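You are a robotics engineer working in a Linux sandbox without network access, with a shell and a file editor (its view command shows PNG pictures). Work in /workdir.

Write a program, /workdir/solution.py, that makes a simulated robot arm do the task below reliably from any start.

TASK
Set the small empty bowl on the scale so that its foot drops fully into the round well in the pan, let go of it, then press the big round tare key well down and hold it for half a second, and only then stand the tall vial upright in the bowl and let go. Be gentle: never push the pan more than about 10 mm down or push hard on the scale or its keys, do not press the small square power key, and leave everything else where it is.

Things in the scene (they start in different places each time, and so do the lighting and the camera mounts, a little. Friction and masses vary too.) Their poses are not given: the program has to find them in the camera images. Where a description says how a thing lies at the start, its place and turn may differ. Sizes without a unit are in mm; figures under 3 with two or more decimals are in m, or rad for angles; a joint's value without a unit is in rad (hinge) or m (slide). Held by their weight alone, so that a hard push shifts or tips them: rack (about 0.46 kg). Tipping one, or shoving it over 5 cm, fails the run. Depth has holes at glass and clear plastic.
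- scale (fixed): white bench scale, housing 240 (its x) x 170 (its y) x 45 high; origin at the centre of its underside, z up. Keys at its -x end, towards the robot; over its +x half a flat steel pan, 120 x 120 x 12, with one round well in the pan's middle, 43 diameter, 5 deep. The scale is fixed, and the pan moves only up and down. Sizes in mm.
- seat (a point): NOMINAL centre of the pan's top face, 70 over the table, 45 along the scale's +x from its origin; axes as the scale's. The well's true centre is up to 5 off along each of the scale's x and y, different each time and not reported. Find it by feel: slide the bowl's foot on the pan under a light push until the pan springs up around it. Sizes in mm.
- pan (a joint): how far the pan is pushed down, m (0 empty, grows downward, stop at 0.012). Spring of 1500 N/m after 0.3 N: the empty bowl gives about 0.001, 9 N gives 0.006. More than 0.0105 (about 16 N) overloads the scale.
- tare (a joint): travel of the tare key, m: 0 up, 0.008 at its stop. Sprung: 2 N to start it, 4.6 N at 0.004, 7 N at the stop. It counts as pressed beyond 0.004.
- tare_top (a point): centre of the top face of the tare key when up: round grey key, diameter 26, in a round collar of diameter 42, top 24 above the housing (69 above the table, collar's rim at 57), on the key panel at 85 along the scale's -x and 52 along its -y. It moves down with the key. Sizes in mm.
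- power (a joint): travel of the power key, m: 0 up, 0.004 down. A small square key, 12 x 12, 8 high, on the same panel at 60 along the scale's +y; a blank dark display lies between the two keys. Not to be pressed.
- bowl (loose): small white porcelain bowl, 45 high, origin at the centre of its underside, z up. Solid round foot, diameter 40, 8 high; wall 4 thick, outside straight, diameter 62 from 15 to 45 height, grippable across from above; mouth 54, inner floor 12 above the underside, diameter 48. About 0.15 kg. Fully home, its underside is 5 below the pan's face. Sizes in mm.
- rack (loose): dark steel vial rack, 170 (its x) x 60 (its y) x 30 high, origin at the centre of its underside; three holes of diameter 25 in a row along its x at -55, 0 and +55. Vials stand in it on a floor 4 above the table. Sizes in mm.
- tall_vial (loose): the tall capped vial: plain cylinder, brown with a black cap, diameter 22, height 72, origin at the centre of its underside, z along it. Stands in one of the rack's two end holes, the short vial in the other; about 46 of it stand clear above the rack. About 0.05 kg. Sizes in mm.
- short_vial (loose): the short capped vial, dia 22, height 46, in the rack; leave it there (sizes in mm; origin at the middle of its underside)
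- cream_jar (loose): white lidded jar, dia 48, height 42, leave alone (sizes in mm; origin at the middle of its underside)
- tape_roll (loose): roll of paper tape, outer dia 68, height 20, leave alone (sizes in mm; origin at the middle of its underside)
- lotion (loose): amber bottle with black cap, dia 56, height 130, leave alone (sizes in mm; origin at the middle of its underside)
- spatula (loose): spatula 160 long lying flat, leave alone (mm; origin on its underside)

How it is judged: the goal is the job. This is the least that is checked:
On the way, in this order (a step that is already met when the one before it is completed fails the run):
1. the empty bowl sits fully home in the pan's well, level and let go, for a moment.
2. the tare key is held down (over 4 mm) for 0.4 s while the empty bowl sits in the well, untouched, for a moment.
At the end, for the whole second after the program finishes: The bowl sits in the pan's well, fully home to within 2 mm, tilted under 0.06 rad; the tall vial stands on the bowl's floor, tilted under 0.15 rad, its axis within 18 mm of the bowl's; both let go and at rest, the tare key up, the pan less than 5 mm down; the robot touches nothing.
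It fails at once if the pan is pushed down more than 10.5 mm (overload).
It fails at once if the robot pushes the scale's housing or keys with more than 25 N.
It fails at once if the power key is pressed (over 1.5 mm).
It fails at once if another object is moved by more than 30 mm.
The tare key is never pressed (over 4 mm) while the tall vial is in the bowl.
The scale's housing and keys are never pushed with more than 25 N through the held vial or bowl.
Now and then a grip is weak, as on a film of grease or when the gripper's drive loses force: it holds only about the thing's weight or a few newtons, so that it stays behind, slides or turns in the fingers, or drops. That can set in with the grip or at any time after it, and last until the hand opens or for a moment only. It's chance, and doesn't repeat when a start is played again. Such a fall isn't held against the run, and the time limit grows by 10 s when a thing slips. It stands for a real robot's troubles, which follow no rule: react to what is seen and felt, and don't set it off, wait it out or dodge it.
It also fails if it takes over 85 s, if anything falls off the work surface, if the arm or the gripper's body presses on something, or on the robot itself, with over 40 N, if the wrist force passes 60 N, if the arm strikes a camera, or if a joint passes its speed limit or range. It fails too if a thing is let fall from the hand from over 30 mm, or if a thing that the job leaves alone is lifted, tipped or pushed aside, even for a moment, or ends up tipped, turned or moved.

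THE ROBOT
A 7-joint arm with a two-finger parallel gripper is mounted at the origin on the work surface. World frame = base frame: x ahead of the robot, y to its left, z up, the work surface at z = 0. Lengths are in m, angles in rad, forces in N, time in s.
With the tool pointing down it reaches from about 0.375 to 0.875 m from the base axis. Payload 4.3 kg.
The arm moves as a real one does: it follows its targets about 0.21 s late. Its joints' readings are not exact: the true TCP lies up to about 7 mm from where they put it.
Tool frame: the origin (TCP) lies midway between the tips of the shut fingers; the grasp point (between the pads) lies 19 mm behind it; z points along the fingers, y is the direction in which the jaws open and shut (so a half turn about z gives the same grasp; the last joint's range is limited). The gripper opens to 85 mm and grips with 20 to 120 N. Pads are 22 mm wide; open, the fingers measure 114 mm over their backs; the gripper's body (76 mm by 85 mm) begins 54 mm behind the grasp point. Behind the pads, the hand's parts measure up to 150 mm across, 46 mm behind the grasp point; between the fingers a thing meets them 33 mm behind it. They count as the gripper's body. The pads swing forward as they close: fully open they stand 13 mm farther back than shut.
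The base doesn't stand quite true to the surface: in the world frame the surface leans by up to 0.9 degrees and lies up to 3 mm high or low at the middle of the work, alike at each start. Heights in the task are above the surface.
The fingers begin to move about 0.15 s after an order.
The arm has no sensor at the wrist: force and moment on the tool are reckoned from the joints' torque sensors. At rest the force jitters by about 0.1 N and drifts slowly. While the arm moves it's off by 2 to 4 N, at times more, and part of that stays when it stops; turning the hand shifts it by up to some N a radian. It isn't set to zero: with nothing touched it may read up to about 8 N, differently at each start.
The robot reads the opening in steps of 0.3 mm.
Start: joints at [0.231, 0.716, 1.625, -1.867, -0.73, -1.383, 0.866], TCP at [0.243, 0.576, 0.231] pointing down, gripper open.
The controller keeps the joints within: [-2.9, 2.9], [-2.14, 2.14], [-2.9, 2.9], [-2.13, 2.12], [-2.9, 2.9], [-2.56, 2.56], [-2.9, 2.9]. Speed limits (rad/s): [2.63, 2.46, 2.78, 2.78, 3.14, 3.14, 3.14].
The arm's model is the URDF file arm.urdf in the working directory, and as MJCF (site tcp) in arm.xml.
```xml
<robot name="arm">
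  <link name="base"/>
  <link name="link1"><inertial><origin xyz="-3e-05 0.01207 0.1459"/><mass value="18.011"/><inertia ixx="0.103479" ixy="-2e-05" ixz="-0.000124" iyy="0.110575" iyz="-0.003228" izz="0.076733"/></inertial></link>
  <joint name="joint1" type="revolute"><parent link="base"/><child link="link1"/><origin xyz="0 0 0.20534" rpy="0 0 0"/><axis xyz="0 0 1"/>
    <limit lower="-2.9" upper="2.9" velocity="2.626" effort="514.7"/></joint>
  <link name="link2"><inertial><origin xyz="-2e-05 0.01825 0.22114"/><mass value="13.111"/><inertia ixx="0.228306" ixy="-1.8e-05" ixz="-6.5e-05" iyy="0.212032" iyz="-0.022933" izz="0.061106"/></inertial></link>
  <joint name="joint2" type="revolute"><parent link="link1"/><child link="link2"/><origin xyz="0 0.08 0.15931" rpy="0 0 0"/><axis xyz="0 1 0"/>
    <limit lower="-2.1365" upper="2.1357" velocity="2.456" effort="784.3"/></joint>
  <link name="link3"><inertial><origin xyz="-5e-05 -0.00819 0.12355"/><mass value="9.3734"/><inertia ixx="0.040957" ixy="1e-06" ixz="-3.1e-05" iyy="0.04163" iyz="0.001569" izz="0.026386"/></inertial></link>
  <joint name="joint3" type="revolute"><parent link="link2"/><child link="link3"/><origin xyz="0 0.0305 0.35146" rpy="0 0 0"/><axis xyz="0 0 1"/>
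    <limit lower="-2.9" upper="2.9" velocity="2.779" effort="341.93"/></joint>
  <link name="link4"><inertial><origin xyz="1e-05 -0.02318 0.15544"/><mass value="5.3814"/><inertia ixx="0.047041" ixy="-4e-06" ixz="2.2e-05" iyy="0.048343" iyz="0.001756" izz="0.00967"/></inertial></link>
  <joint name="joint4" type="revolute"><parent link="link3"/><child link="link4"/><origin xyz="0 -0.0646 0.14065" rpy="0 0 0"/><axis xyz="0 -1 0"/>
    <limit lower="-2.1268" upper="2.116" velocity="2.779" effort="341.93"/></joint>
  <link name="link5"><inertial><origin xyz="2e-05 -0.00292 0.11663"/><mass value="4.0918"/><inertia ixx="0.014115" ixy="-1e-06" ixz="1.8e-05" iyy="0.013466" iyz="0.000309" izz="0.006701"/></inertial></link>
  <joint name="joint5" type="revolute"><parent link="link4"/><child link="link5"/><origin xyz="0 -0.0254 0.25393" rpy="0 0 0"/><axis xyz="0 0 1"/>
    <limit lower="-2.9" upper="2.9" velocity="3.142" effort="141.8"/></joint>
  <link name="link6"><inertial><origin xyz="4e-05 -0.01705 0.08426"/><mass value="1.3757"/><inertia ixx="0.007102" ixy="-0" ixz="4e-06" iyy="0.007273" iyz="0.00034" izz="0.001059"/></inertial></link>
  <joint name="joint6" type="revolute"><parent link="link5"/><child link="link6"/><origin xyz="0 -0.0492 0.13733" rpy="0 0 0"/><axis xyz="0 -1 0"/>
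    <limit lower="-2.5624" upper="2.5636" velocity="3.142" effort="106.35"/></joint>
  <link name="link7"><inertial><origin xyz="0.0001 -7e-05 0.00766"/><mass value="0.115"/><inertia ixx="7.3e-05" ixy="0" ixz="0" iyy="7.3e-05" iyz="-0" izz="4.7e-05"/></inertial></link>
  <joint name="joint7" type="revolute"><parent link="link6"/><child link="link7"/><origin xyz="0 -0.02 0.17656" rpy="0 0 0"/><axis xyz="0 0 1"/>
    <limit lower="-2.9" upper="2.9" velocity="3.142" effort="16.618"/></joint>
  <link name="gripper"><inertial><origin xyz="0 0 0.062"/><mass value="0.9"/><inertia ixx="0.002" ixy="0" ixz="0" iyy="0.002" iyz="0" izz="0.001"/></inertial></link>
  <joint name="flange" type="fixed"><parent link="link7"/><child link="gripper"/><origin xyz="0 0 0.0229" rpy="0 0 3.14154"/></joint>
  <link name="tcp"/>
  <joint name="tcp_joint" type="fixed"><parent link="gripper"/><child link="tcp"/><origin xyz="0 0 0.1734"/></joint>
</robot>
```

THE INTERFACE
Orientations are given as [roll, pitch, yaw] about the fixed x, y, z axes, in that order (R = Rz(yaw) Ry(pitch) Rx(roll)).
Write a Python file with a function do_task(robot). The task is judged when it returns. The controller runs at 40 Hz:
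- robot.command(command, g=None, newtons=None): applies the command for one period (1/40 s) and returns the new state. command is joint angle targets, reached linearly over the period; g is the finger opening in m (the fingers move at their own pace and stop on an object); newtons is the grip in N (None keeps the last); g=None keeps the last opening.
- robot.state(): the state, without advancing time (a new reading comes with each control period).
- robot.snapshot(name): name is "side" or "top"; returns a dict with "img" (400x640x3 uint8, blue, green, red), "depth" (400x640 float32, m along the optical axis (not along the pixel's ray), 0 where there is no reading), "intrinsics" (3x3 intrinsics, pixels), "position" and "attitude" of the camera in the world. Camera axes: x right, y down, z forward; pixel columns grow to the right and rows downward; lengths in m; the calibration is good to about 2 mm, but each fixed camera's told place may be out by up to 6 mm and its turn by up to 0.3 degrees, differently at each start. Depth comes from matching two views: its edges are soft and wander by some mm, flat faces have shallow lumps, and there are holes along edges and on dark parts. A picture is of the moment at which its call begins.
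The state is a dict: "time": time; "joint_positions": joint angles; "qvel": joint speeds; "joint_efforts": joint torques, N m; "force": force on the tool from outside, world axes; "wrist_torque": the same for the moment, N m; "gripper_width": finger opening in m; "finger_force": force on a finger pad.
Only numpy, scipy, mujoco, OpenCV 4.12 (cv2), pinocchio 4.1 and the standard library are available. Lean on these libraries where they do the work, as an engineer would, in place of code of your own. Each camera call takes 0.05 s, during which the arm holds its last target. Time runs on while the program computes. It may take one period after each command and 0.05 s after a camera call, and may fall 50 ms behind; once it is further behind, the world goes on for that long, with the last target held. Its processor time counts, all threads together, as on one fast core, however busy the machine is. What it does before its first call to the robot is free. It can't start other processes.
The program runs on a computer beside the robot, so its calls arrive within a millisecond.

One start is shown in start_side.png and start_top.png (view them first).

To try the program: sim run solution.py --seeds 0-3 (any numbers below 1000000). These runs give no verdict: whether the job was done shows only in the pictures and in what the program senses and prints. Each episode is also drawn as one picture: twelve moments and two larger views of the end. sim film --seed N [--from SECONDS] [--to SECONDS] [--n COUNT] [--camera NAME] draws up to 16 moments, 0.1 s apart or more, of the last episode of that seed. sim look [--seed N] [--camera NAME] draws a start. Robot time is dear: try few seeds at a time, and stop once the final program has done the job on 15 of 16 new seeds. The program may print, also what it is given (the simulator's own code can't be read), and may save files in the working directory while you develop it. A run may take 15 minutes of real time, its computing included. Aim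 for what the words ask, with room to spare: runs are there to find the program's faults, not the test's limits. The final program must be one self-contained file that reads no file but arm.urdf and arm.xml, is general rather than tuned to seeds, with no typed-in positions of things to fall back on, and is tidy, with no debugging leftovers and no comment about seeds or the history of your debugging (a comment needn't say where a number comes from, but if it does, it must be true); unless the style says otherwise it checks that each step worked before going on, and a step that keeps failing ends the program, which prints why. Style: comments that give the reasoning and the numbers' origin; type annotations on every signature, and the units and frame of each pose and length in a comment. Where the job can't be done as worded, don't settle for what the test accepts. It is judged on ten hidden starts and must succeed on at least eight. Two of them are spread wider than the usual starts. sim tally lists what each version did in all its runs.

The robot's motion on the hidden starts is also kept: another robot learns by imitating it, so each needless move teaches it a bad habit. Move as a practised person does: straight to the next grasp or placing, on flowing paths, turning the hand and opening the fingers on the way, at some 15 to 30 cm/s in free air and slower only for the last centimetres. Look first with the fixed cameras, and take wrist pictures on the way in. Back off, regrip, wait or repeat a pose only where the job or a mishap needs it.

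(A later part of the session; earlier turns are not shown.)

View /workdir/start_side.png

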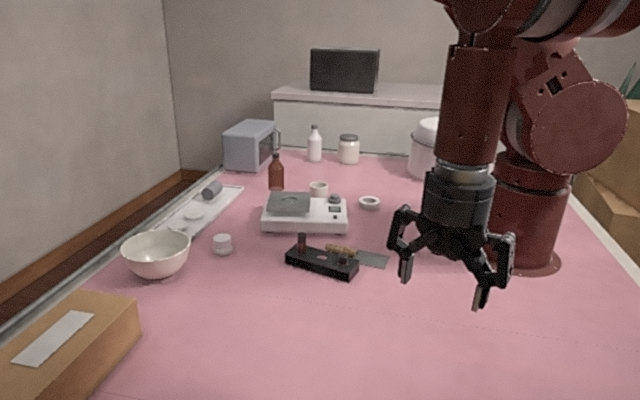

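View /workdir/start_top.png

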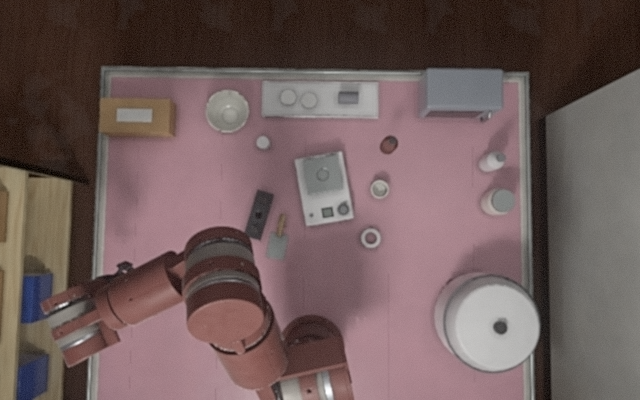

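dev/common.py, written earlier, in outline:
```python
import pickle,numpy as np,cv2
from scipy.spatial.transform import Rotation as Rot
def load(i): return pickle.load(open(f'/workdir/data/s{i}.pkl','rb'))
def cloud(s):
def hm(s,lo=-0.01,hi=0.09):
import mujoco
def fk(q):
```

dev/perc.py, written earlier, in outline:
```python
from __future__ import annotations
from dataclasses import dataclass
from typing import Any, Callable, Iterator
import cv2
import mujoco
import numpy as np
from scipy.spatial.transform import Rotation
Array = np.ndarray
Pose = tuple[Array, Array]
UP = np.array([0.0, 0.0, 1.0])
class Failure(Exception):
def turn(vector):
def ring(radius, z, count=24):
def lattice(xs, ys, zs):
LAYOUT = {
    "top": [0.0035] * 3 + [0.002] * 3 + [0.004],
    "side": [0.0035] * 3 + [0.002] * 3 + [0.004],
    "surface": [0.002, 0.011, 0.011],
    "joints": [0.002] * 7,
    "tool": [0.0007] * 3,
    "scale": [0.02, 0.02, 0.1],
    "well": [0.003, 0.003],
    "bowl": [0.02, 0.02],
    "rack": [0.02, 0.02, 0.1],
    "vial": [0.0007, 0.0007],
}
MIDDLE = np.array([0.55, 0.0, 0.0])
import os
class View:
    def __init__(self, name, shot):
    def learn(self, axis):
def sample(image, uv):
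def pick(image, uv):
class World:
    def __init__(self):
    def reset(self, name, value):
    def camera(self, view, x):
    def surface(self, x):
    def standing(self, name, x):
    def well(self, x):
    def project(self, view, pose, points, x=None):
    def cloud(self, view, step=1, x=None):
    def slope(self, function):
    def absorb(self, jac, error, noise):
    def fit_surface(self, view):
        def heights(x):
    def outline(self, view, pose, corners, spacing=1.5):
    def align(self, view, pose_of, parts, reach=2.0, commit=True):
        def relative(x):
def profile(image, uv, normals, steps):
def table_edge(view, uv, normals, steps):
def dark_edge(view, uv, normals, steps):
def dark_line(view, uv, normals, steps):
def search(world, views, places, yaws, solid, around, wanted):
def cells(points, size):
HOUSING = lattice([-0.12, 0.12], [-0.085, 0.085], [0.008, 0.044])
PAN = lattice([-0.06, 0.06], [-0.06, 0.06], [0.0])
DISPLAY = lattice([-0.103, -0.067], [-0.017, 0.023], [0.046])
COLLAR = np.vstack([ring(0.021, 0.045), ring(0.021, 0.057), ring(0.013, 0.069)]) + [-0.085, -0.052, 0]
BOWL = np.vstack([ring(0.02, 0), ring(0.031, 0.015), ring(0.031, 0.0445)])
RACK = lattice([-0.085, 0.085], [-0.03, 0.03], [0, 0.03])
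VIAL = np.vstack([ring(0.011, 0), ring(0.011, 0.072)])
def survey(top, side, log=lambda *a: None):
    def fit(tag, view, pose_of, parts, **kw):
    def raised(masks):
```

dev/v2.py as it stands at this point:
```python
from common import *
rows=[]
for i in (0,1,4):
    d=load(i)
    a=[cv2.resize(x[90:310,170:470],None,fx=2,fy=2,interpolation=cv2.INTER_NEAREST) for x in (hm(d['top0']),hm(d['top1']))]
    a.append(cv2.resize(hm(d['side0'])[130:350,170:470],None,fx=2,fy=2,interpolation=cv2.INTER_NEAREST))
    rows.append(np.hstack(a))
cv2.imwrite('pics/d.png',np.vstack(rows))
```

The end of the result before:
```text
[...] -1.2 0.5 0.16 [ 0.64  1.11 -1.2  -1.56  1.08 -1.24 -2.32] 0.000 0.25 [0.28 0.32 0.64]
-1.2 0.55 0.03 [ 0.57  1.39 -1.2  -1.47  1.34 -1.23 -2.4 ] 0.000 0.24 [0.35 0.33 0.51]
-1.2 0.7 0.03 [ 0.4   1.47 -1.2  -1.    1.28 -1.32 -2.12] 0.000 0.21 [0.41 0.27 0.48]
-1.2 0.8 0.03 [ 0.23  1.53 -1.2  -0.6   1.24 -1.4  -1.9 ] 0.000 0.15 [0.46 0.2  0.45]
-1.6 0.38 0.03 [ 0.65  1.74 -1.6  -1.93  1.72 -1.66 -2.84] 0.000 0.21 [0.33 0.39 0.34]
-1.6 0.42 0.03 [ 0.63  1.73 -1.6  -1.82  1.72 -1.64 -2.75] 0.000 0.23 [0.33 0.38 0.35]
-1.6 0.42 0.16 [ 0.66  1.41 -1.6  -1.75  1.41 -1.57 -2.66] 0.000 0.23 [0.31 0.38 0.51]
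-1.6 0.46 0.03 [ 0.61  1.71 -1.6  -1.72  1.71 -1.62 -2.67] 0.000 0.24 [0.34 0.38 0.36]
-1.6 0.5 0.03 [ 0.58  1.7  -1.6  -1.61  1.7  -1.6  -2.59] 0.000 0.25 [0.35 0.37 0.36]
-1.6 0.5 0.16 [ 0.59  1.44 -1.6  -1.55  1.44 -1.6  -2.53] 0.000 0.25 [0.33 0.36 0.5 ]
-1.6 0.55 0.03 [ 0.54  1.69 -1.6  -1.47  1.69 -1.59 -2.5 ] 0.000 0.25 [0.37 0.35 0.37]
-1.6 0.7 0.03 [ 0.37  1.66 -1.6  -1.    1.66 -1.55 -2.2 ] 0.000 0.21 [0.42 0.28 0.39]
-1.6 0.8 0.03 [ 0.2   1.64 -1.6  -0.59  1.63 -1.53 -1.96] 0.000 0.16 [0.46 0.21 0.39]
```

```bash
cd /workdir; cat > dev/p2.py <<'E'
from common import *
from scipy.optimize import least_squares
from scipy.signal import lfilter
np.set_printoptions(precision=4,suppress=True,linewidth=200)
log,shots,o=pickle.load(open(f'data/e0.pkl','rb'))
t=np.array([l[3]['time'] for l in log]); Q=np.array([l[3]['joint_positions'] for l in log]); C=np.array([l[2] for l in log])
tt=np.arange(0,t[-1],.005); tk=np.c_[t-.0249,t].ravel()
for j in (0,1,2,5,6):
    c=np.c_[np.r_[C[0,j],C[:-1,j]],C[:,j]].ravel(); u=np.interp(tt,tk,c)
    def sim(p):
        y=np.interp(tt-p[0],tt,u); y0=y[0]; y=y-y0
        for T in p[1:]: a=np.exp(-.005/abs(T)); y=lfilter([1-a],[1,-a],y)
        return np.interp(t,tt,y+y0)
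    r=least_squares(lambda p:(sim(p)-Q[:,j]),[.05,.1,.05]); print(j,r.x,np.abs(r.fun).max(),r.fun.std())
for a,b in((6.0,6.6),(12,13.2),(32.5,33.4)):
  for l in log:
    s=l[3]
    if a<s['time']<b: print('%.3f'%s['time'],l[0],(fk(s['joint_positions'])[1]-l[1])*1000,s['force'].round(1),'%.1f %.1f'%(s['gripper_width']*1000,s['finger_force']))
tiles=[]
for tag,n,s,sh in shots:
    if n=='side' and tag!='wig':
        p=fk(s['joint_positions'])[1]; K=sh['intrinsics']; l=(p-sh['position'])@Rot.from_euler('xyz',sh['attitude']).as_matrix(); c=l[:2]/l[2]*K[0,0]+K[:2,2]; f=4*l[2]
        im=cv2.warpAffine(sh['img'],np.array([[f,0,150-f*c[0]],[0,f,170-f*c[1]]]),(300,300),flags=cv2.INTER_CUBIC); cv2.drawMarker(im,(150,170),(0,255,0),0,8); cv2.putText(im,tag,(5,15),0,.6,(0,255,255)); tiles.append(im)
tiles+=[tiles[0]*0]*(24-len(tiles))
cv2.imwrite('pics/d.png',np.vstack([np.hstack(tiles[i:i+6]) for i in range(0,24,6)]))
E
python dev/p2.py
```

View /workdir/pics/d.png

```text
0 [0.1067 0.0502 0.0502] 0.006629021032738602 0.0019442723924915659
1 [0.1373 0.0371 0.0371] 0.008984934877201645 0.001825715689651462
2 [0.1118 0.0783 0.0186] 0.008835149149368782 0.0021674789323875296
5 [0.1049 0.1115 0.    ] 0.006873133595568737 0.001783542005520473
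6 [0.0493 0.109  0.0476] 0.0037120368127223635 0.0009620264860032121
6.017 close [ 11.4535 -22.2744   5.3865] [-1.   2.2 -3.4] 85.3 0.0
6.042 close [ 11.4257 -22.2814   5.3484] [-1.   2.1 -3.5] 85.3 0.0
6.067 close [ 11.4146 -22.2852   5.3292] [-0.9  2.2 -3.4] 85.3 0.0
6.092 close [ 11.4143 -22.2916   5.3236] [-0.9  2.2 -3.5] 85.3 0.0
6.117 close [ 11.4176 -22.3024   5.325 ] [-0.9  2.2 -3.8] 82.9 0.0
6.142 close [ 11.4257 -22.3063   5.3247] [-0.9  2.2 -3.5] 79.8 0.0
6.167 close [ 11.4172 -22.3236   5.329 ] [-0.6  2.4 -3.4] 76.4 0.1
6.192 close [ 11.4303 -22.3096   5.3254] [-0.8  2.2 -3.7] 73.3 0.0
6.217 close [ 11.4203 -22.3243   5.329 ] [-0.8  2.  -3.4] 69.7 0.0
6.242 close [ 11.4236 -22.3202   5.3278] [-2.2  1.8 -2.4] 66.3 0.6
6.267 close [ 11.423  -22.3252   5.326 ] [-1.2  2.  -3.4] 62.7 0.2
6.292 close [ 11.4291 -22.3259   5.3297] [-1.   2.  -3.3] 59.0 0.1
6.317 close [ 11.4236 -22.3336   5.3298] [-1.4  2.  -3. ] 55.4 0.3
6.342 close [ 11.4379 -22.3363   5.3374] [-0.4  2.2  3.5] 51.7 6.4
6.367 close [ 11.4499 -22.4885   5.4564] [-5.7 -2.  31.9] 48.6 30.1
6.392 close [ 11.4753 -22.5517   5.4342] [-7.7 -1.3 33.5] 48.6 29.1
6.417 close [ 11.5051 -22.6417   5.4495] [-8.3 -0.3 31.9] 48.6 28.9
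6.442 close [ 11.5273 -22.6673   5.4521] [-7.9  0.1 31.3] 48.6 28.8
6.467 close [ 11.5292 -22.665    5.4518] [-7.8  0.1 31.5] 48.6 28.8
6.492 close [ 11.5287 -22.6691   5.4525] [-7.7  0.  31.4] 48.6 28.8
6.517 close [ 11.5282 -22.6695   5.4525] [-7.7  0.  31.4] 48.6 28.8
6.542 close [ 11.5257 -22.6681   5.451 ] [-7.8  0.1 31.5] 48.6 28.8
6.567 close [ 11.5281 -22.6732   5.4538] [-7.8 -0.  31.3] 48.6 28.8
6.592 close [ 11.5268 -22.667    5.4518] [-7.7  0.1 31.3] 48.6 28.8
12.017 seat [ 0.3664 -0.3682  3.1599] [-2.   1.7 -6.6] 48.1 33.2
12.042 seat [ 0.4251 -0.4207  3.2861] [-2.   1.8 -6.5] 48.1 33.2
12.067 seat [ 0.4717 -0.4639  3.3809] [-1.8  1.7 -6.5] 48.1 33.2
12.092 seat [ 0.508  -0.4712  3.4242] [-1.8  1.9 -6.3] 48.1 33.2
12.117 seat [ 0.5221 -0.4628  3.417 ] [-1.7  1.9 -6.3] 48.1 33.2
12.142 seat [ 0.5134 -0.4328  3.3541] [-1.8  1.8 -6.3] 48.1 33.2
12.167 seat [ 0.4884 -0.3805  3.2529] [-1.9  1.9 -6.5] 48.1 33.2
12.192 seat [ 0.4459 -0.3162  3.1184] [-1.7  1.9 -6.7] 48.1 33.2
12.217 seat [ 0.39   -0.2415  2.9533] [-1.9  2.  -6.5] 48.1 33.2
12.242 seat [ 0.3315 -0.1664  2.7839] [-1.8  2.1 -5.4] 48.1 33.3
12.267 seat [ 0.2689 -0.0966  2.6169] [-2.3  2.1 -5.3] 48.1 33.4
12.292 seat [ 0.2138 -0.0272  2.4582] [-2.2  2.2 -4.6] 48.1 33.5
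12.317 seat [0.1688 0.0307 2.3228] [-2.1  2.2 -4.2] 48.1 33.6
12.342 seat [0.1335 0.0788 2.2142] [-2.2  2.2 -3.5] 48.1 33.6
12.367 seat [0.1097 0.1123 2.1274] [-2.2  2.1 -3. ] 48.1 33.6
12.392 seat [0.097  0.1416 2.0737] [-2.5  1.9 -2.7] 48.1 33.7
12.417 seat [0.0868 0.1577 2.0357] [-2.7  1.8 -2.6] 48.1 33.7
12.442 seat [0.0825 0.1631 2.0258] [-2.3  1.9 -2.3] 48.1 33.7
12.467 seat [0.0853 0.1685 2.0299] [-2.3  1.8 -2. ] 48.1 33.7
12.492 seat [0.0875 0.1627 2.0448] [-1.9  1.7 -1.4] 48.1 33.7
12.517 seat [0.0923 0.1504 2.0674] [-2.   1.6 -1.4] 48.1 33.8
12.542 seat [0.1029 0.1389 2.1003] [-2.1  1.6 -0.9] 48.1 33.8
12.567 seat [0.104  0.1198 2.125 ] [-2.1  1.7 -0.6] 48.1 33.8
12.592 seat [0.1057 0.1017 2.1499] [-2.2  1.8 -0.2] 48.1 33.8
12.617 seat [0.1071 0.0839 2.1718] [-2.2  1.6  0.2] 48.1 33.8
12.642 seat [0.1105 0.082  2.1885] [-2.3  1.7  0.5] 48.1 33.8
12.667 seat [0.1115 0.0702 2.199 ] [-2.2  1.6  0.7] 48.1 33.8
12.692 w [0.1145 0.06   1.9567] [-2.3  1.6  1.1] 48.1 33.9
12.717 w [0.1141 0.0618 1.7092] [-2.2  1.7  1.4] 48.1 33.9
12.742 w [0.1148 0.0543 1.4615] [-2.1  1.7  2. ] 48.1 33.9
12.767 w [0.1134 0.0506 1.2149] [-2.   1.9  2.3] 48.1 33.9
12.792 w [0.1105 0.0456 0.9909] [-1.7  1.9  2.4] 48.1 34.0
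12.817 w [0.1106 0.0451 0.7881] [-1.4  1.8  2.8] 48.1 34.0
12.842 w [0.1144 0.0477 0.6178] [-1.3  1.6  3.1] 48.1 34.0
12.867 w [0.1131 0.0481 0.4832] [-1.4  1.4  3.3] 48.1 34.1
12.892 w [0.11   0.0522 0.3758] [-1.4  1.3  3.4] 48.1 34.1
12.917 w [0.1124 0.0482 0.3053] [-1.5  1.2  3.5] 48.1 34.1
12.942 w [0.1144 0.0477 0.2563] [-1.5  1.2  3.6] 48.1 34.1
12.967 w [0.1157 0.0501 0.2331] [-1.6  1.1  3.7] 48.1 34.1
12.992 w [0.1208 0.049  0.2203] [-1.6  1.2  3.7] 48.1 34.1
13.017 w [0.1244 0.047  0.2171] [-1.7  1.2  3.6] 48.1 34.1
13.042 w [0.1233 0.0465 0.2178] [-1.8  1.2  3.7] 48.1 34.1
13.067 w [0.1248 0.0468 0.2184] [-1.7  1.2  3.7] 48.1 34.1
13.092 w [0.1293 0.0482 0.2192] [-1.9  1.2  3.7] 48.1 34.1
13.117 w [0.1273 0.049  0.2165] [-1.9  1.2  3.7] 48.1 34.1
13.142 w [0.1273 0.0457 0.2176] [-1.9  1.2  3.7] 48.1 34.1
13.167 w [0.1317 0.0505 0.2194] [-2.   1.3  3.7] 48.1 34.1
32.517 w [0.1024 0.3126 0.547 ] [-1.9  2.4 -3. ] 49.9 0.0
32.542 close [0.1047 0.2379 0.4683] [-1.9  2.3 -2.9] 49.9 0.0
32.567 close [0.0967 0.1686 0.3865] [-1.8  2.2 -2.9] 49.9 0.0
32.592 close [0.0941 0.0943 0.3063] [-1.8  2.  -3. ] 49.9 0.0
32.617 close [0.087  0.0314 0.2397] [-1.9  1.9 -2.9] 49.9 0.0
32.642 close [ 0.0903 -0.0224  0.1876] [-1.9  1.8 -2.8] 49.9 0.0
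32.667 close [ 0.0864 -0.0494  0.155 ] [-1.8  1.8 -2.9] 49.9 0.0
32.692 close [ 0.091  -0.0713  0.1366] [-2.   1.9 -2.9] 47.6 0.0
32.717 close [ 0.0883 -0.0697  0.1261] [-1.9  2.  -2.9] 44.2 0.0
32.742 close [ 0.0974 -0.0709  0.1273] [-1.9  2.1 -2.8] 40.6 0.0
32.767 close [ 0.1001 -0.0667  0.1297] [-1.8  2.  -2.8] 36.7 0.0
32.792 close [ 0.1027 -0.0647  0.127 ] [-2.   1.9 -2.7] 33.0 0.0
32.817 close [ 0.1053 -0.0647  0.1278] [-1.9  2.  -2.8] 29.1 0.0
32.842 close [ 0.1057 -0.0653  0.1274] [-1.9  2.  -2.8] 25.5 0.0
32.867 close [ 0.1162 -0.0643  0.1312] [-2.3  1.9 -0.7] 21.8 3.3
32.892 close [ 0.1529 -0.0476  0.1733] [-2.7  1.4  6.1] 21.3 26.6
32.917 close [ 0.1739 -0.046   0.1691] [-3.1  1.5  6.6] 21.3 26.6
32.942 close [ 0.182  -0.0465  0.1686] [-3.3  1.5  6.8] 21.3 26.6
32.967 close [ 0.1793 -0.0429  0.169 ] [-3.3  1.5  6.4] 21.3 26.6
32.992 close [ 0.1826 -0.0465  0.1672] [-3.3  1.5  6.5] 21.3 26.6
33.017 close [ 0.1846 -0.043   0.1743] [-3.3  1.6  6.6] 21.3 26.6
33.042 close [ 0.1722 -0.0679  0.1322] [-2.   1.7 -2.4] 21.3 25.8
33.067 close [ 0.1769 -0.0607  0.1474] [-2.   1.9 -2.6] 21.3 25.8
33.092 close [ 0.1688 -0.0575  0.1358] [-1.9  2.  -2.4] 21.3 25.8
33.117 close [ 0.1768 -0.0659  0.1406] [-2.   2.  -2.8] 21.6 9.7
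33.142 close [ 0.1715 -0.0596  0.1383] [-2.  2. -3.] 21.8 4.6
33.167 close [ 0.1682 -0.0616  0.1396] [-2.   1.9 -2.9] 21.8 4.5
33.192 close [ 0.172  -0.0604  0.1403] [-2.   2.  -2.6] 21.8 3.8
33.217 close [ 0.1669 -0.0611  0.1394] [-2.1  2.  -2.6] 21.8 3.7
33.242 close [ 0.17   -0.0613  0.14  ] [-2.   1.9 -2.7] 21.8 3.6
33.267 close [ 0.1731 -0.0631  0.1362] [-2.   1.9 -2.7] 21.8 3.6
33.292 close [ 0.1707 -0.0582  0.1377] [-2.1  1.9 -2.7] 21.8 3.6
33.317 close [ 0.1682 -0.0634  0.1364] [-2.1  1.9 -2.6] 21.8 3.6
33.342 close [ 0.1704 -0.0618  0.1396] [-2.   1.9 -2.7] 21.8 3.6
33.367 close [ 0.1672 -0.0609  0.1362] [-2.1  1.9 -2.7] 21.8 3.6
33.392 close [ 0.1747 -0.0593  0.1427] [-2.   2.  -2.7] 21.8 3.6
```

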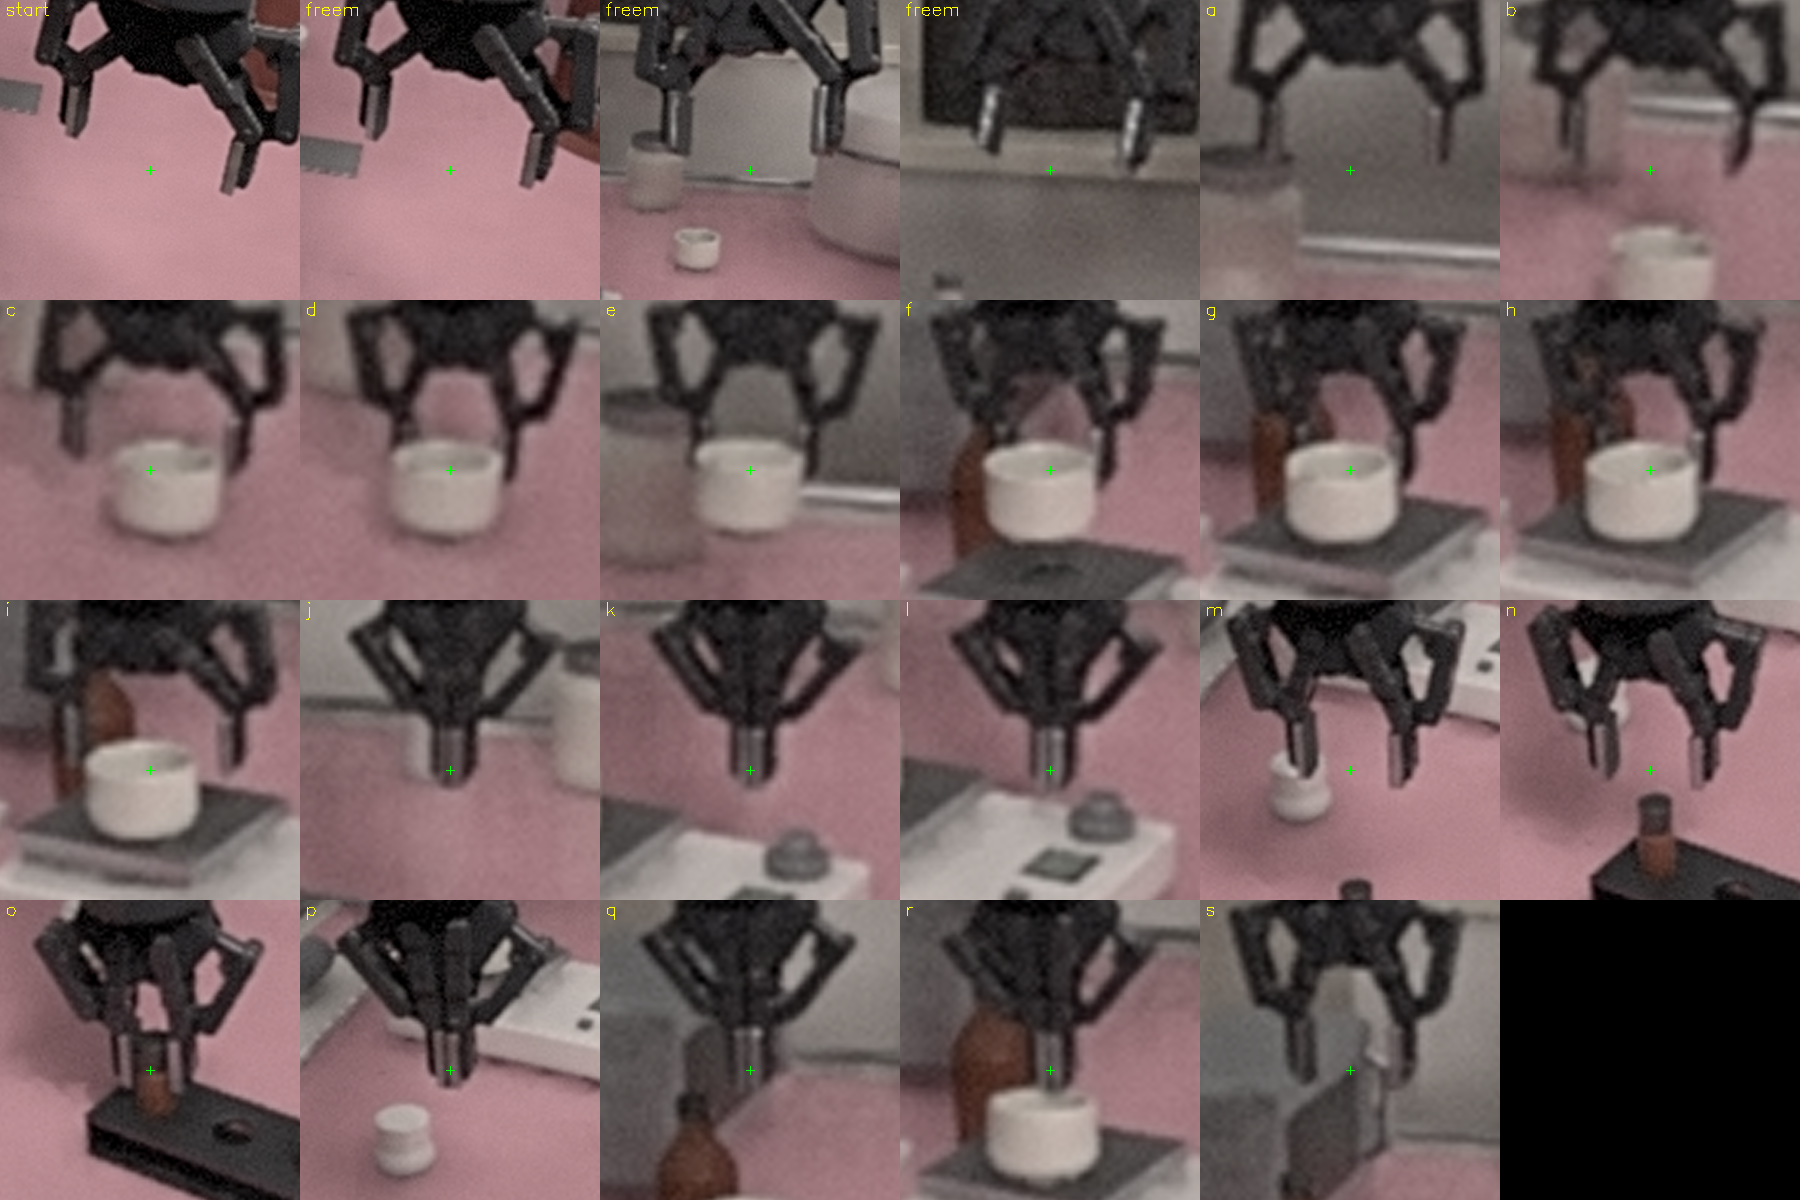

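```bash
cd /workdir; cat > dev/t5.py <<'E'
from common import *
from perc import *
import perc
np.set_printoptions(precision=2,suppress=True,linewidth=200)
def hand_parts(width):
    lat=0.0682-(0.085-width)/2-0.0306; L=np.hypot(.0376,.043); fwd=np.sqrt(L*L-lat*lat)
    th=np.arctan2(fwd,lat)-np.arctan2(.043,.0376)
    A=np.array([.0306+.0315*np.cos(th)+.0041*np.sin(th),-.108+.0315*np.sin(th)-.0041*np.cos(th)]); B=np.array([.0306+lat,-.108+fwd]); tip=B[1]+.0511
    disc=ring(.0062,0,12)[:,:2]; yz=np.vstack([A+disc,B+disc]); bar=np.vstack([np.c_[np.full(24,s*.0125),yz] for s in(-1,1)])
    fin=lattice([-.009,.009],[width/2+.006,width/2+.0145],[tip-.032,tip-.002])
    return bar,fin,tip
tiles=[]
for e in (0,1):
    log,shots,o=pickle.load(open(f'data/e{e}.pkl','rb'))
    T,S=View('top',shots[0][3]),View('side',shots[1][3]); w=survey(T,S)
    for tag,n,s,sh in shots:
        if n!='side' or tag in('wig',): continue
        v=View('side',sh); v.learn(S.axis); v.level=S.level
        def tool(x):
            r,p,_=fk(s['joint_positions']+x[w.at['joints']]); return r,p+r@x[w.at['tool']]
        bar,fin,tip=hand_parts(s['gripper_width']); parts=[]
        for sg in(1,-1):
            a,_=w.project(v,tool(w.x),np.array([[0,0,0],[0,sg*.01,0],[0,0,.01]])); out=(a[1]-a[0])/np.linalg.norm(a[1]-a[0]); dn=(a[2]-a[0])/np.linalg.norm(a[2]-a[0])
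            parts.append((bar*[1,sg,1],dark_edge,lambda p,n,out=out,dn=dn:(n@out>.4)))
            parts.append((fin*[1,sg,1],dark_edge,lambda p,n,out=out,dn=dn:(n@out>.7)|(n@dn>.6)))
        g=w.align(v,tool,parts,reach=10 if tag=='start' else 3); L=w.last
        print(e,tag,'w%.0f g %.2f rms %.2f'%(s['gripper_width']*1000,g,L['rms']),L['shift'][8:],L['shift'][:3]*1000,(tool(w.x)[1]-fk(s['joint_positions'])[1]-w.x[w.at['side']][:3])*1000)
        c=(L['uv'].max(0)+L['uv'].min(0))/2; h=np.ptp(L['uv'],axis=0).max()/2+6; f=150/h
        im=cv2.warpAffine(v.image,np.array([[f,0,150-f*c[0]],[0,f,150-f*c[1]]]),(300,300),flags=cv2.INTER_CUBIC).clip(0,255).astype(np.uint8)
        for p,q,gd,ok in zip(L['uv'],L['seen'],L['good'],L['ok']):
            cv2.circle(im,tuple(((p-c)*f+150).round().astype(int)),1,(255,255,0),-1)
            if ok: cv2.circle(im,tuple(((q-c)*f+150).round().astype(int)),1,(0,255,0) if gd else (0,0,255),-1)
        tiles.append(im)
t=tiles[:6]+tiles[10:12]+tiles[13:19]+tiles[23:27]+tiles[28:30]+tiles[39:43]
cv2.imwrite('pics/d.png',np.vstack([np.hstack(t[i:i+6]) for i in range(0,24,6)]))
E
python dev/t5.py
```

View /workdir/pics/d.png

```text
0 start w85 g 0.36 rms 0.19 [ 0.42 -0.42  0.11 -0.07] [3.9  1.1  1.55] [ 0.79  1.97 -5.31]
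0 freem w85 g 0.41 rms 0.21 [ 0.29 -0.41  0.1  -0.06] [-0.13 -0.32 -0.42] [ 0.71  2.06 -4.84]
0 freem w85 g 0.56 rms 0.29 [-0.45  0.19 -0.88 -0.24] [-0.97  1.27  0.92] [ 1.4   0.97 -4.72]
0 freem w85 g 0.13 rms 0.28 [0.   0.06 0.02 0.12] [-0.44 -0.77  0.16] [ 1.72  1.23 -4.83]
0 a w85 g 0.91 rms 0.16 [-0.32 -0.31 -0.06 -0.07] [-0.48 -2.65  0.9 ] [ 0.93  1.3  -5.44]
0 b w85 g 0.88 rms 0.21 [-0.25 -0.16 -0.11 -0.17] [-0.25 -0.15  0.31] [ 0.8   1.32 -5.5 ]
0 c w85 g 0.90 rms 0.14 [-0.26 -0.27 -0.18 -0.31] [-0.53 -0.02 -0.03] [ 0.8   1.08 -5.73]
0 d w49 g 0.85 rms 0.24 [-0.09 -0.08  0.04 -0.29] [-0.14  0.07 -0.  ] [ 0.84  0.94 -5.75]
0 e w48 g 0.93 rms 0.19 [-0.15 -0.12  0.16 -0.17] [-0.05 -0.09  0.14] [ 0.9   0.49 -5.6 ]
0 f w48 g 0.76 rms 0.19 [-0.4  -0.07  0.14 -0.14] [-0.43 -0.05  0.34] [ 0.79 -0.48 -6.33]
0 g w48 g 0.69 rms 0.24 [-0.26 -0.07  0.09 -0.21] [-0.26 -0.1   0.26] [ 0.62 -0.66 -6.61]
0 h w48 g 0.67 rms 0.27 [-0.3  -0.11  0.07 -0.29] [-0.34  0.05  0.09] [ 0.64 -0.96 -6.74]
0 i w85 g 0.78 rms 0.24 [-0.36  0.17  0.1  -0.32] [-0.11  0.06  0.1 ] [ 0.76 -1.11 -6.72]
0 j w0 g 0.75 rms 0.17 [-0.34 -0.23 -0.   -0.19] [ 0.05 -0.12  0.  ] [ 1.   -0.7  -6.04]
0 k w0 g 0.81 rms 0.18 [-0.26 -0.36  0.   -0.31] [-0.05 -0.02  0.05] [ 0.83 -0.61 -6.17]
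0 l w0 g 0.83 rms 0.16 [-0.23 -0.43 -0.02 -0.18] [ 0.01 -0.09  0.03] [ 0.68 -0.5  -6.29]
0 m w50 g 0.70 rms 0.16 [-0.62  0.04  0.01 -0.32] [-0.67  0.1   0.05] [ 1.18 -1.95 -6.6 ]
0 n w50 g 0.70 rms 0.16 [-0.58 -0.08  0.05 -0.31] [-0.52  0.08  0.13] [ 0.93 -2.51 -6.78]
0 o w22 g 0.72 rms 0.14 [-0.55 -0.1   0.09 -0.21] [-0.39 -0.02  0.13] [ 0.66 -2.89 -6.99]
0 p w0 g 0.70 rms 0.21 [-0.4  -0.01  0.03 -0.36] [-0.09  0.05  0.  ] [ 1.3  -3.05 -6.87]
0 q w0 g 0.77 rms 0.18 [-0.25 -0.32 -0.06  0.02] [-0.2  -0.01  0.1 ] [ 0.88 -3.87 -7.11]
0 r w-0 g 0.70 rms 0.22 [-0.15 -0.19  0.02 -0.26] [-0.09  0.    0.07] [ 0.7  -3.75 -7.16]
0 s w50 g 0.84 rms 0.18 [-0.14 -0.41 -0.08 -0.34] [-0.12  0.01  0.03] [ 1.02 -4.25 -7.18]
1 start w85 g 0.52 rms 0.28 [ 0.11 -0.49  0.17 -0.58] [-5.47  0.73  3.59] [ 0.17 -7.46 -5.73]
1 freem w85 g 0.53 rms 0.31 [ 0.18 -0.45  0.12 -0.62] [-1.14  0.3   0.56] [-0.05 -8.52 -6.43]
1 freem w85 g 0.67 rms 0.33 [ 0.18 -0.51 -0.08 -0.6 ] [-0.22  0.26  0.14] [-0.31 -8.69 -6.64]
1 freem w85 g 0.61 rms 0.26 [-0.03 -0.27 -0.11 -0.53] [-0.06  0.32 -0.09] [-0.45 -8.48 -6.82]
1 a w85 g 0.68 rms 0.23 [-0.02 -0.57  0.02 -0.42] [-0.42 -0.09  0.15] [-0.45 -8.62 -7.08]
1 b w85 g 0.76 rms 0.24 [-0.25 -0.52 -0.12 -0.34] [-0.52 -0.18  0.33] [-0.7  -8.92 -7.48]
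1 c w85 g 0.72 rms 0.20 [-0.27 -0.55 -0.17 -0.16] [-0.42 -0.35  0.32] [-0.91 -9.15 -7.85]
1 d w40 g 0.71 rms 0.28 [ 0.53 -0.51  0.68 -0.3 ] [ 0.22 -0.25  0.03] [-1.07 -9.01 -7.71]
1 e w40 g 0.76 rms 0.21 [ 0.52 -0.52  0.48 -0.58] [-0.   -0.03  0.07] [-0.62 -9.1  -7.72]
1 f w40 g 0.66 rms 0.32 [ 0.29 -0.52  0.28 -0.19] [-0.13 -0.16  0.18] [-0.92 -8.3  -7.78]
1 g w40 g 0.79 rms 0.31 [ 0.25 -0.58  0.18 -0.37] [-0.1  -0.03  0.05] [-1.02 -8.33 -7.83]
1 h w40 g 0.69 rms 0.27 [ 0.2  -0.34  0.46 -0.29] [-0.06 -0.07  0.08] [-1.1  -8.4  -7.77]
1 i w85 g 0.74 rms 0.19 [-0.3  -0.37 -0.21 -0.26] [-0.33  0.04  0.17] [-0.95 -8.73 -7.9 ]
1 j w0 g 0.77 rms 0.28 [ 0.17 -0.39  0.53 -0.31] [-0.05 -0.21  0.45] [-0.8  -9.09 -7.37]
1 k w0 g 0.69 rms 0.32 [ 0.32 -0.49  0.59 -0.3 ] [ 0.04 -0.16  0.21] [-1.17 -9.05 -7.21]
1 l w0 g 0.73 rms 0.27 [ 0.42 -0.45  0.61 -0.26] [ 0.06 -0.13  0.12] [-1.37 -9.04 -7.02]
1 m w50 g 0.76 rms 0.25 [-0.32 -0.39  0.1  -0.18] [-0.16 -0.6  -0.1 ] [-1.01 -7.98 -6.95]
1 n w50 g 0.83 rms 0.23 [-0.32 -0.38  0.18 -0.31] [-0.23 -0.27  0.07] [-1.19 -7.88 -6.76]
1 o w0 g 0.78 rms 0.28 [-0.18 -0.43  0.28 -0.27] [-0.02 -0.15  0.32] [-1.5  -7.78 -6.47]
1 p w0 g 0.69 rms 0.19 [-0.14 -0.28  0.18 -0.27] [-0.02 -0.1   0.05] [-1.1  -8.5  -6.35]
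1 q w0 g 0.62 rms 0.31 [ 0.6  -0.23  0.3  -0.11] [-0.04  0.    0.13] [-0.48 -9.64 -6.13]
1 r w0 g 0.74 rms 0.26 [ 0.51 -0.34  0.51 -0.49] [ 0.03 -0.03  0.13] [-0.63 -9.58 -6.13]
1 s w50 g 0.70 rms 0.25 [ 0.42 -0.34 -0.1  -0.2 ] [0.09 0.05 0.04] [-0.23 -9.56 -6.23]
```

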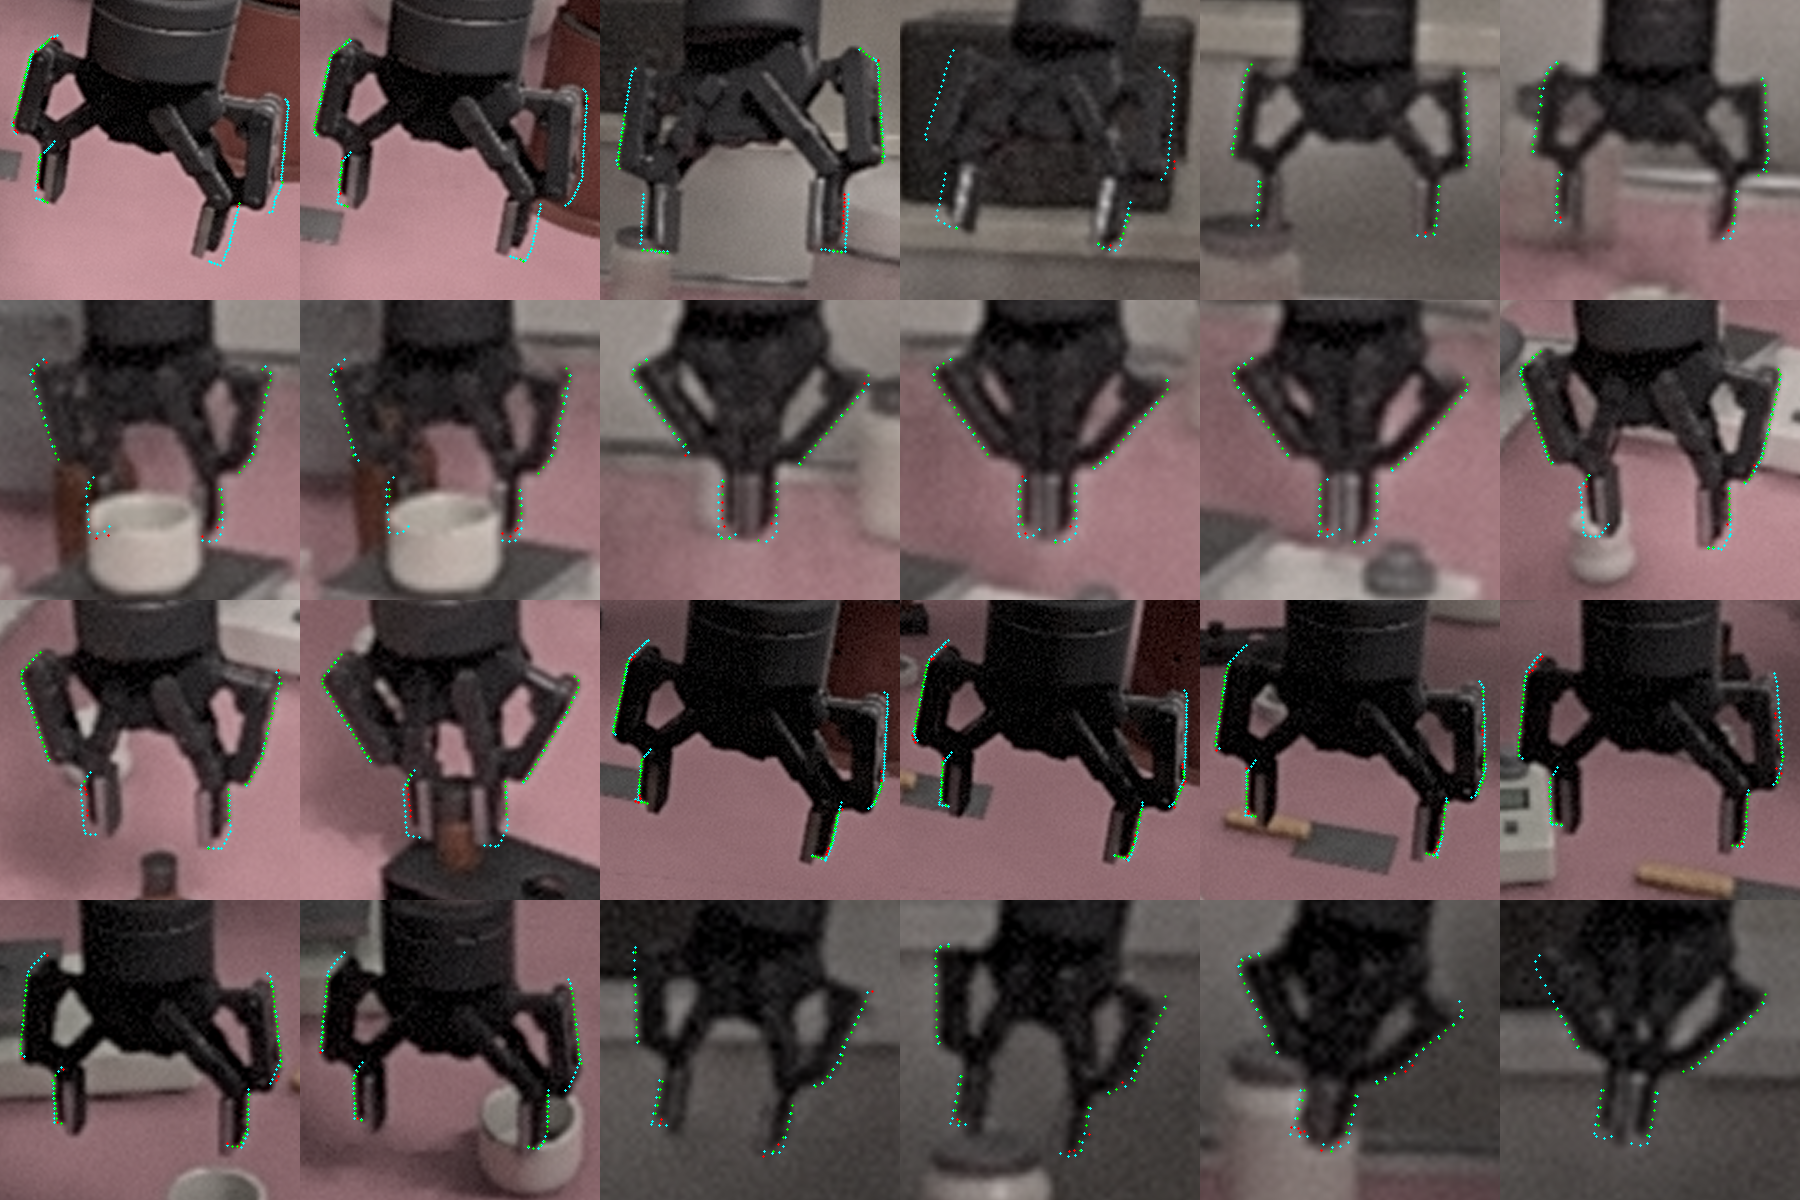

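```bash
cd /workdir; cat > dev/t6.py <<'E'
from common import *
from perc import *
from scipy.optimize import least_squares
from scipy.sparse import lil_matrix
np.set_printoptions(precision=2,suppress=True,linewidth=200)
# ra rb half ay az by bz | finger back, half, tipback, back at tip
G0=np.array([6.2,6.2,11,31.5,-4.1,0,0, 13.5,7,3,0.])
def hand_parts(width,G):
    ra,rb,h,ay,az,by,bz,fb,fh,ft,tp=G/1000
    lat=0.0376-(0.085-width)/2; L=np.hypot(.0376,.043); fwd=np.sqrt(L*L-lat*lat)
    th=np.arctan2(fwd,lat)-np.arctan2(.043,.0376)
    A=np.array([.0306+ay*np.cos(th)-az*np.sin(th),-.108+ay*np.sin(th)+az*np.cos(th)]); B=np.array([.0306+lat,-.108+fwd]); tip=B[1]+.0511
    disc=ring(1,0,12)[:,:2]; yz=np.vstack([A+ra*disc,B+[by,bz]+rb*disc]); bar=np.vstack([np.c_[np.full(24,s*h),yz] for s in(-1,1)])
    fin=np.vstack([lattice([-fh,fh],[width/2+.006,width/2+fb],[tip-.032]),lattice([-fh,fh],[width/2+.006,width/2+fb+tp],[tip-ft])])
    return [bar,fin,bar*[1,-1,1],fin*[1,-1,1]]
items=[]
for e in (0,1):
    log,shots,o=pickle.load(open(f'data/e{e}.pkl','rb'))
    items+=[(s,sh) for tag,n,s,sh in shots if n=='side' and tag!='wig']
for i in range(2,12): d=load(i); items.append((d['s'],d['side0']))
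V=[]
for s,sh in items:
    v=View('side',sh); v.level=np.median(v.grey[300:,200:500]); V.append(v)
G=G0.copy()
for it in range(3):
    obs=[]
    for (s,sh),v in zip(items,V):
        w=World(); r0,p0,_=fk(s['joint_positions']); tool=lambda x:(r0,p0+r0@x[w.at['tool']])
        P=hand_parts(s['gripper_width'],G); parts=[]
        for k,c in enumerate(P):
            sg=1 if k<2 else -1
            a,_=w.project(v,tool(w.x),np.array([[0,0,0],[0,sg*.01,0],[0,0,.01]])); out=(a[1]-a[0])/np.linalg.norm(a[1]-a[0]); dn=(a[2]-a[0])/np.linalg.norm(a[2]-a[0])
            parts.append((c,dark_edge,(lambda p,n,out=out,dn=dn:(n@out>.4)) if k%2==0 else (lambda p,n,out=out,dn=dn:((n@out>.7)|(n@dn>.6)))))
        g=w.align(v,tool,parts,reach=12); L=w.last
        kind=(L['pts'][:,1]<0)*2+(L['pts'][:,2]>P[1][:,2].min()-1e-6)*(abs(L['pts'][:,1])<s['gripper_width']/2+.016)
        if g>.45: obs.append((w,v,tool(w.x),s['gripper_width'],L['seen'][L['ok']],kind[L['ok']],g))
    def one(o,G,d):
        w,v,(r,p),wd,px,kind,_=o; res=np.zeros(len(px))
        for k,c in enumerate(hand_parts(wd,G)):
            uv,_=w.project(v,(r@turn(d[3:]/1000),p+d[:3]/1000),c); H=uv[cv2.convexHull(uv.astype(np.float32),returnPoints=False)[:,0]]; e=np.roll(H,-1,0)-H; n=np.c_[e[:,1],-e[:,0]]/np.linalg.norm(e,axis=1)[:,None]
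            res[kind==k]=(px[kind==k]@n.T-(H*n).sum(1)).max(1)
        return np.r_[res,d[:3]/6,d[3:]/8]
    def f(z): return np.concatenate([one(o,z[:11],z[11+6*i:17+6*i]) for i,o in enumerate(obs)]+[(z[:11]-G0)*np.array([1,1,1,1,1,1,1,1,1,1,1])*.3])
    z0=np.r_[G,np.zeros(6*len(obs))]; S=lil_matrix((len(f(z0)),len(z0))); S[:,:11]=1; a=0
    for i,o in enumerate(obs): S[a:a+len(o[4])+6,11+6*i:17+6*i]=1; a+=len(o[4])+6
    r=least_squares(f,z0,jac_sparsity=S,loss='soft_l1',f_scale=.3,max_nfev=15,diff_step=None); G=r.x[:11]; print(len(obs),np.mean([o[6] for o in obs]),G,np.median(abs(r.fun)))
E
python dev/t6.py
```

```text
55 0.7036233070840415 [ 5.89  4.22 12.67 31.61 -2.94  1.64  2.8  14.1   6.32  1.94 -0.98] 0.14783411203188734
55 0.7363742761656907 [ 6.3   4.36 12.69 31.38 -1.85  1.52  3.02 14.35  5.64  2.5  -1.23] 0.14468412855869053
55 0.7642494730794167 [ 6.15  4.67 12.6  31.71 -1.62  1.2   3.05 14.28  5.85  3.25 -1.1 ] 0.1416187429467186
```

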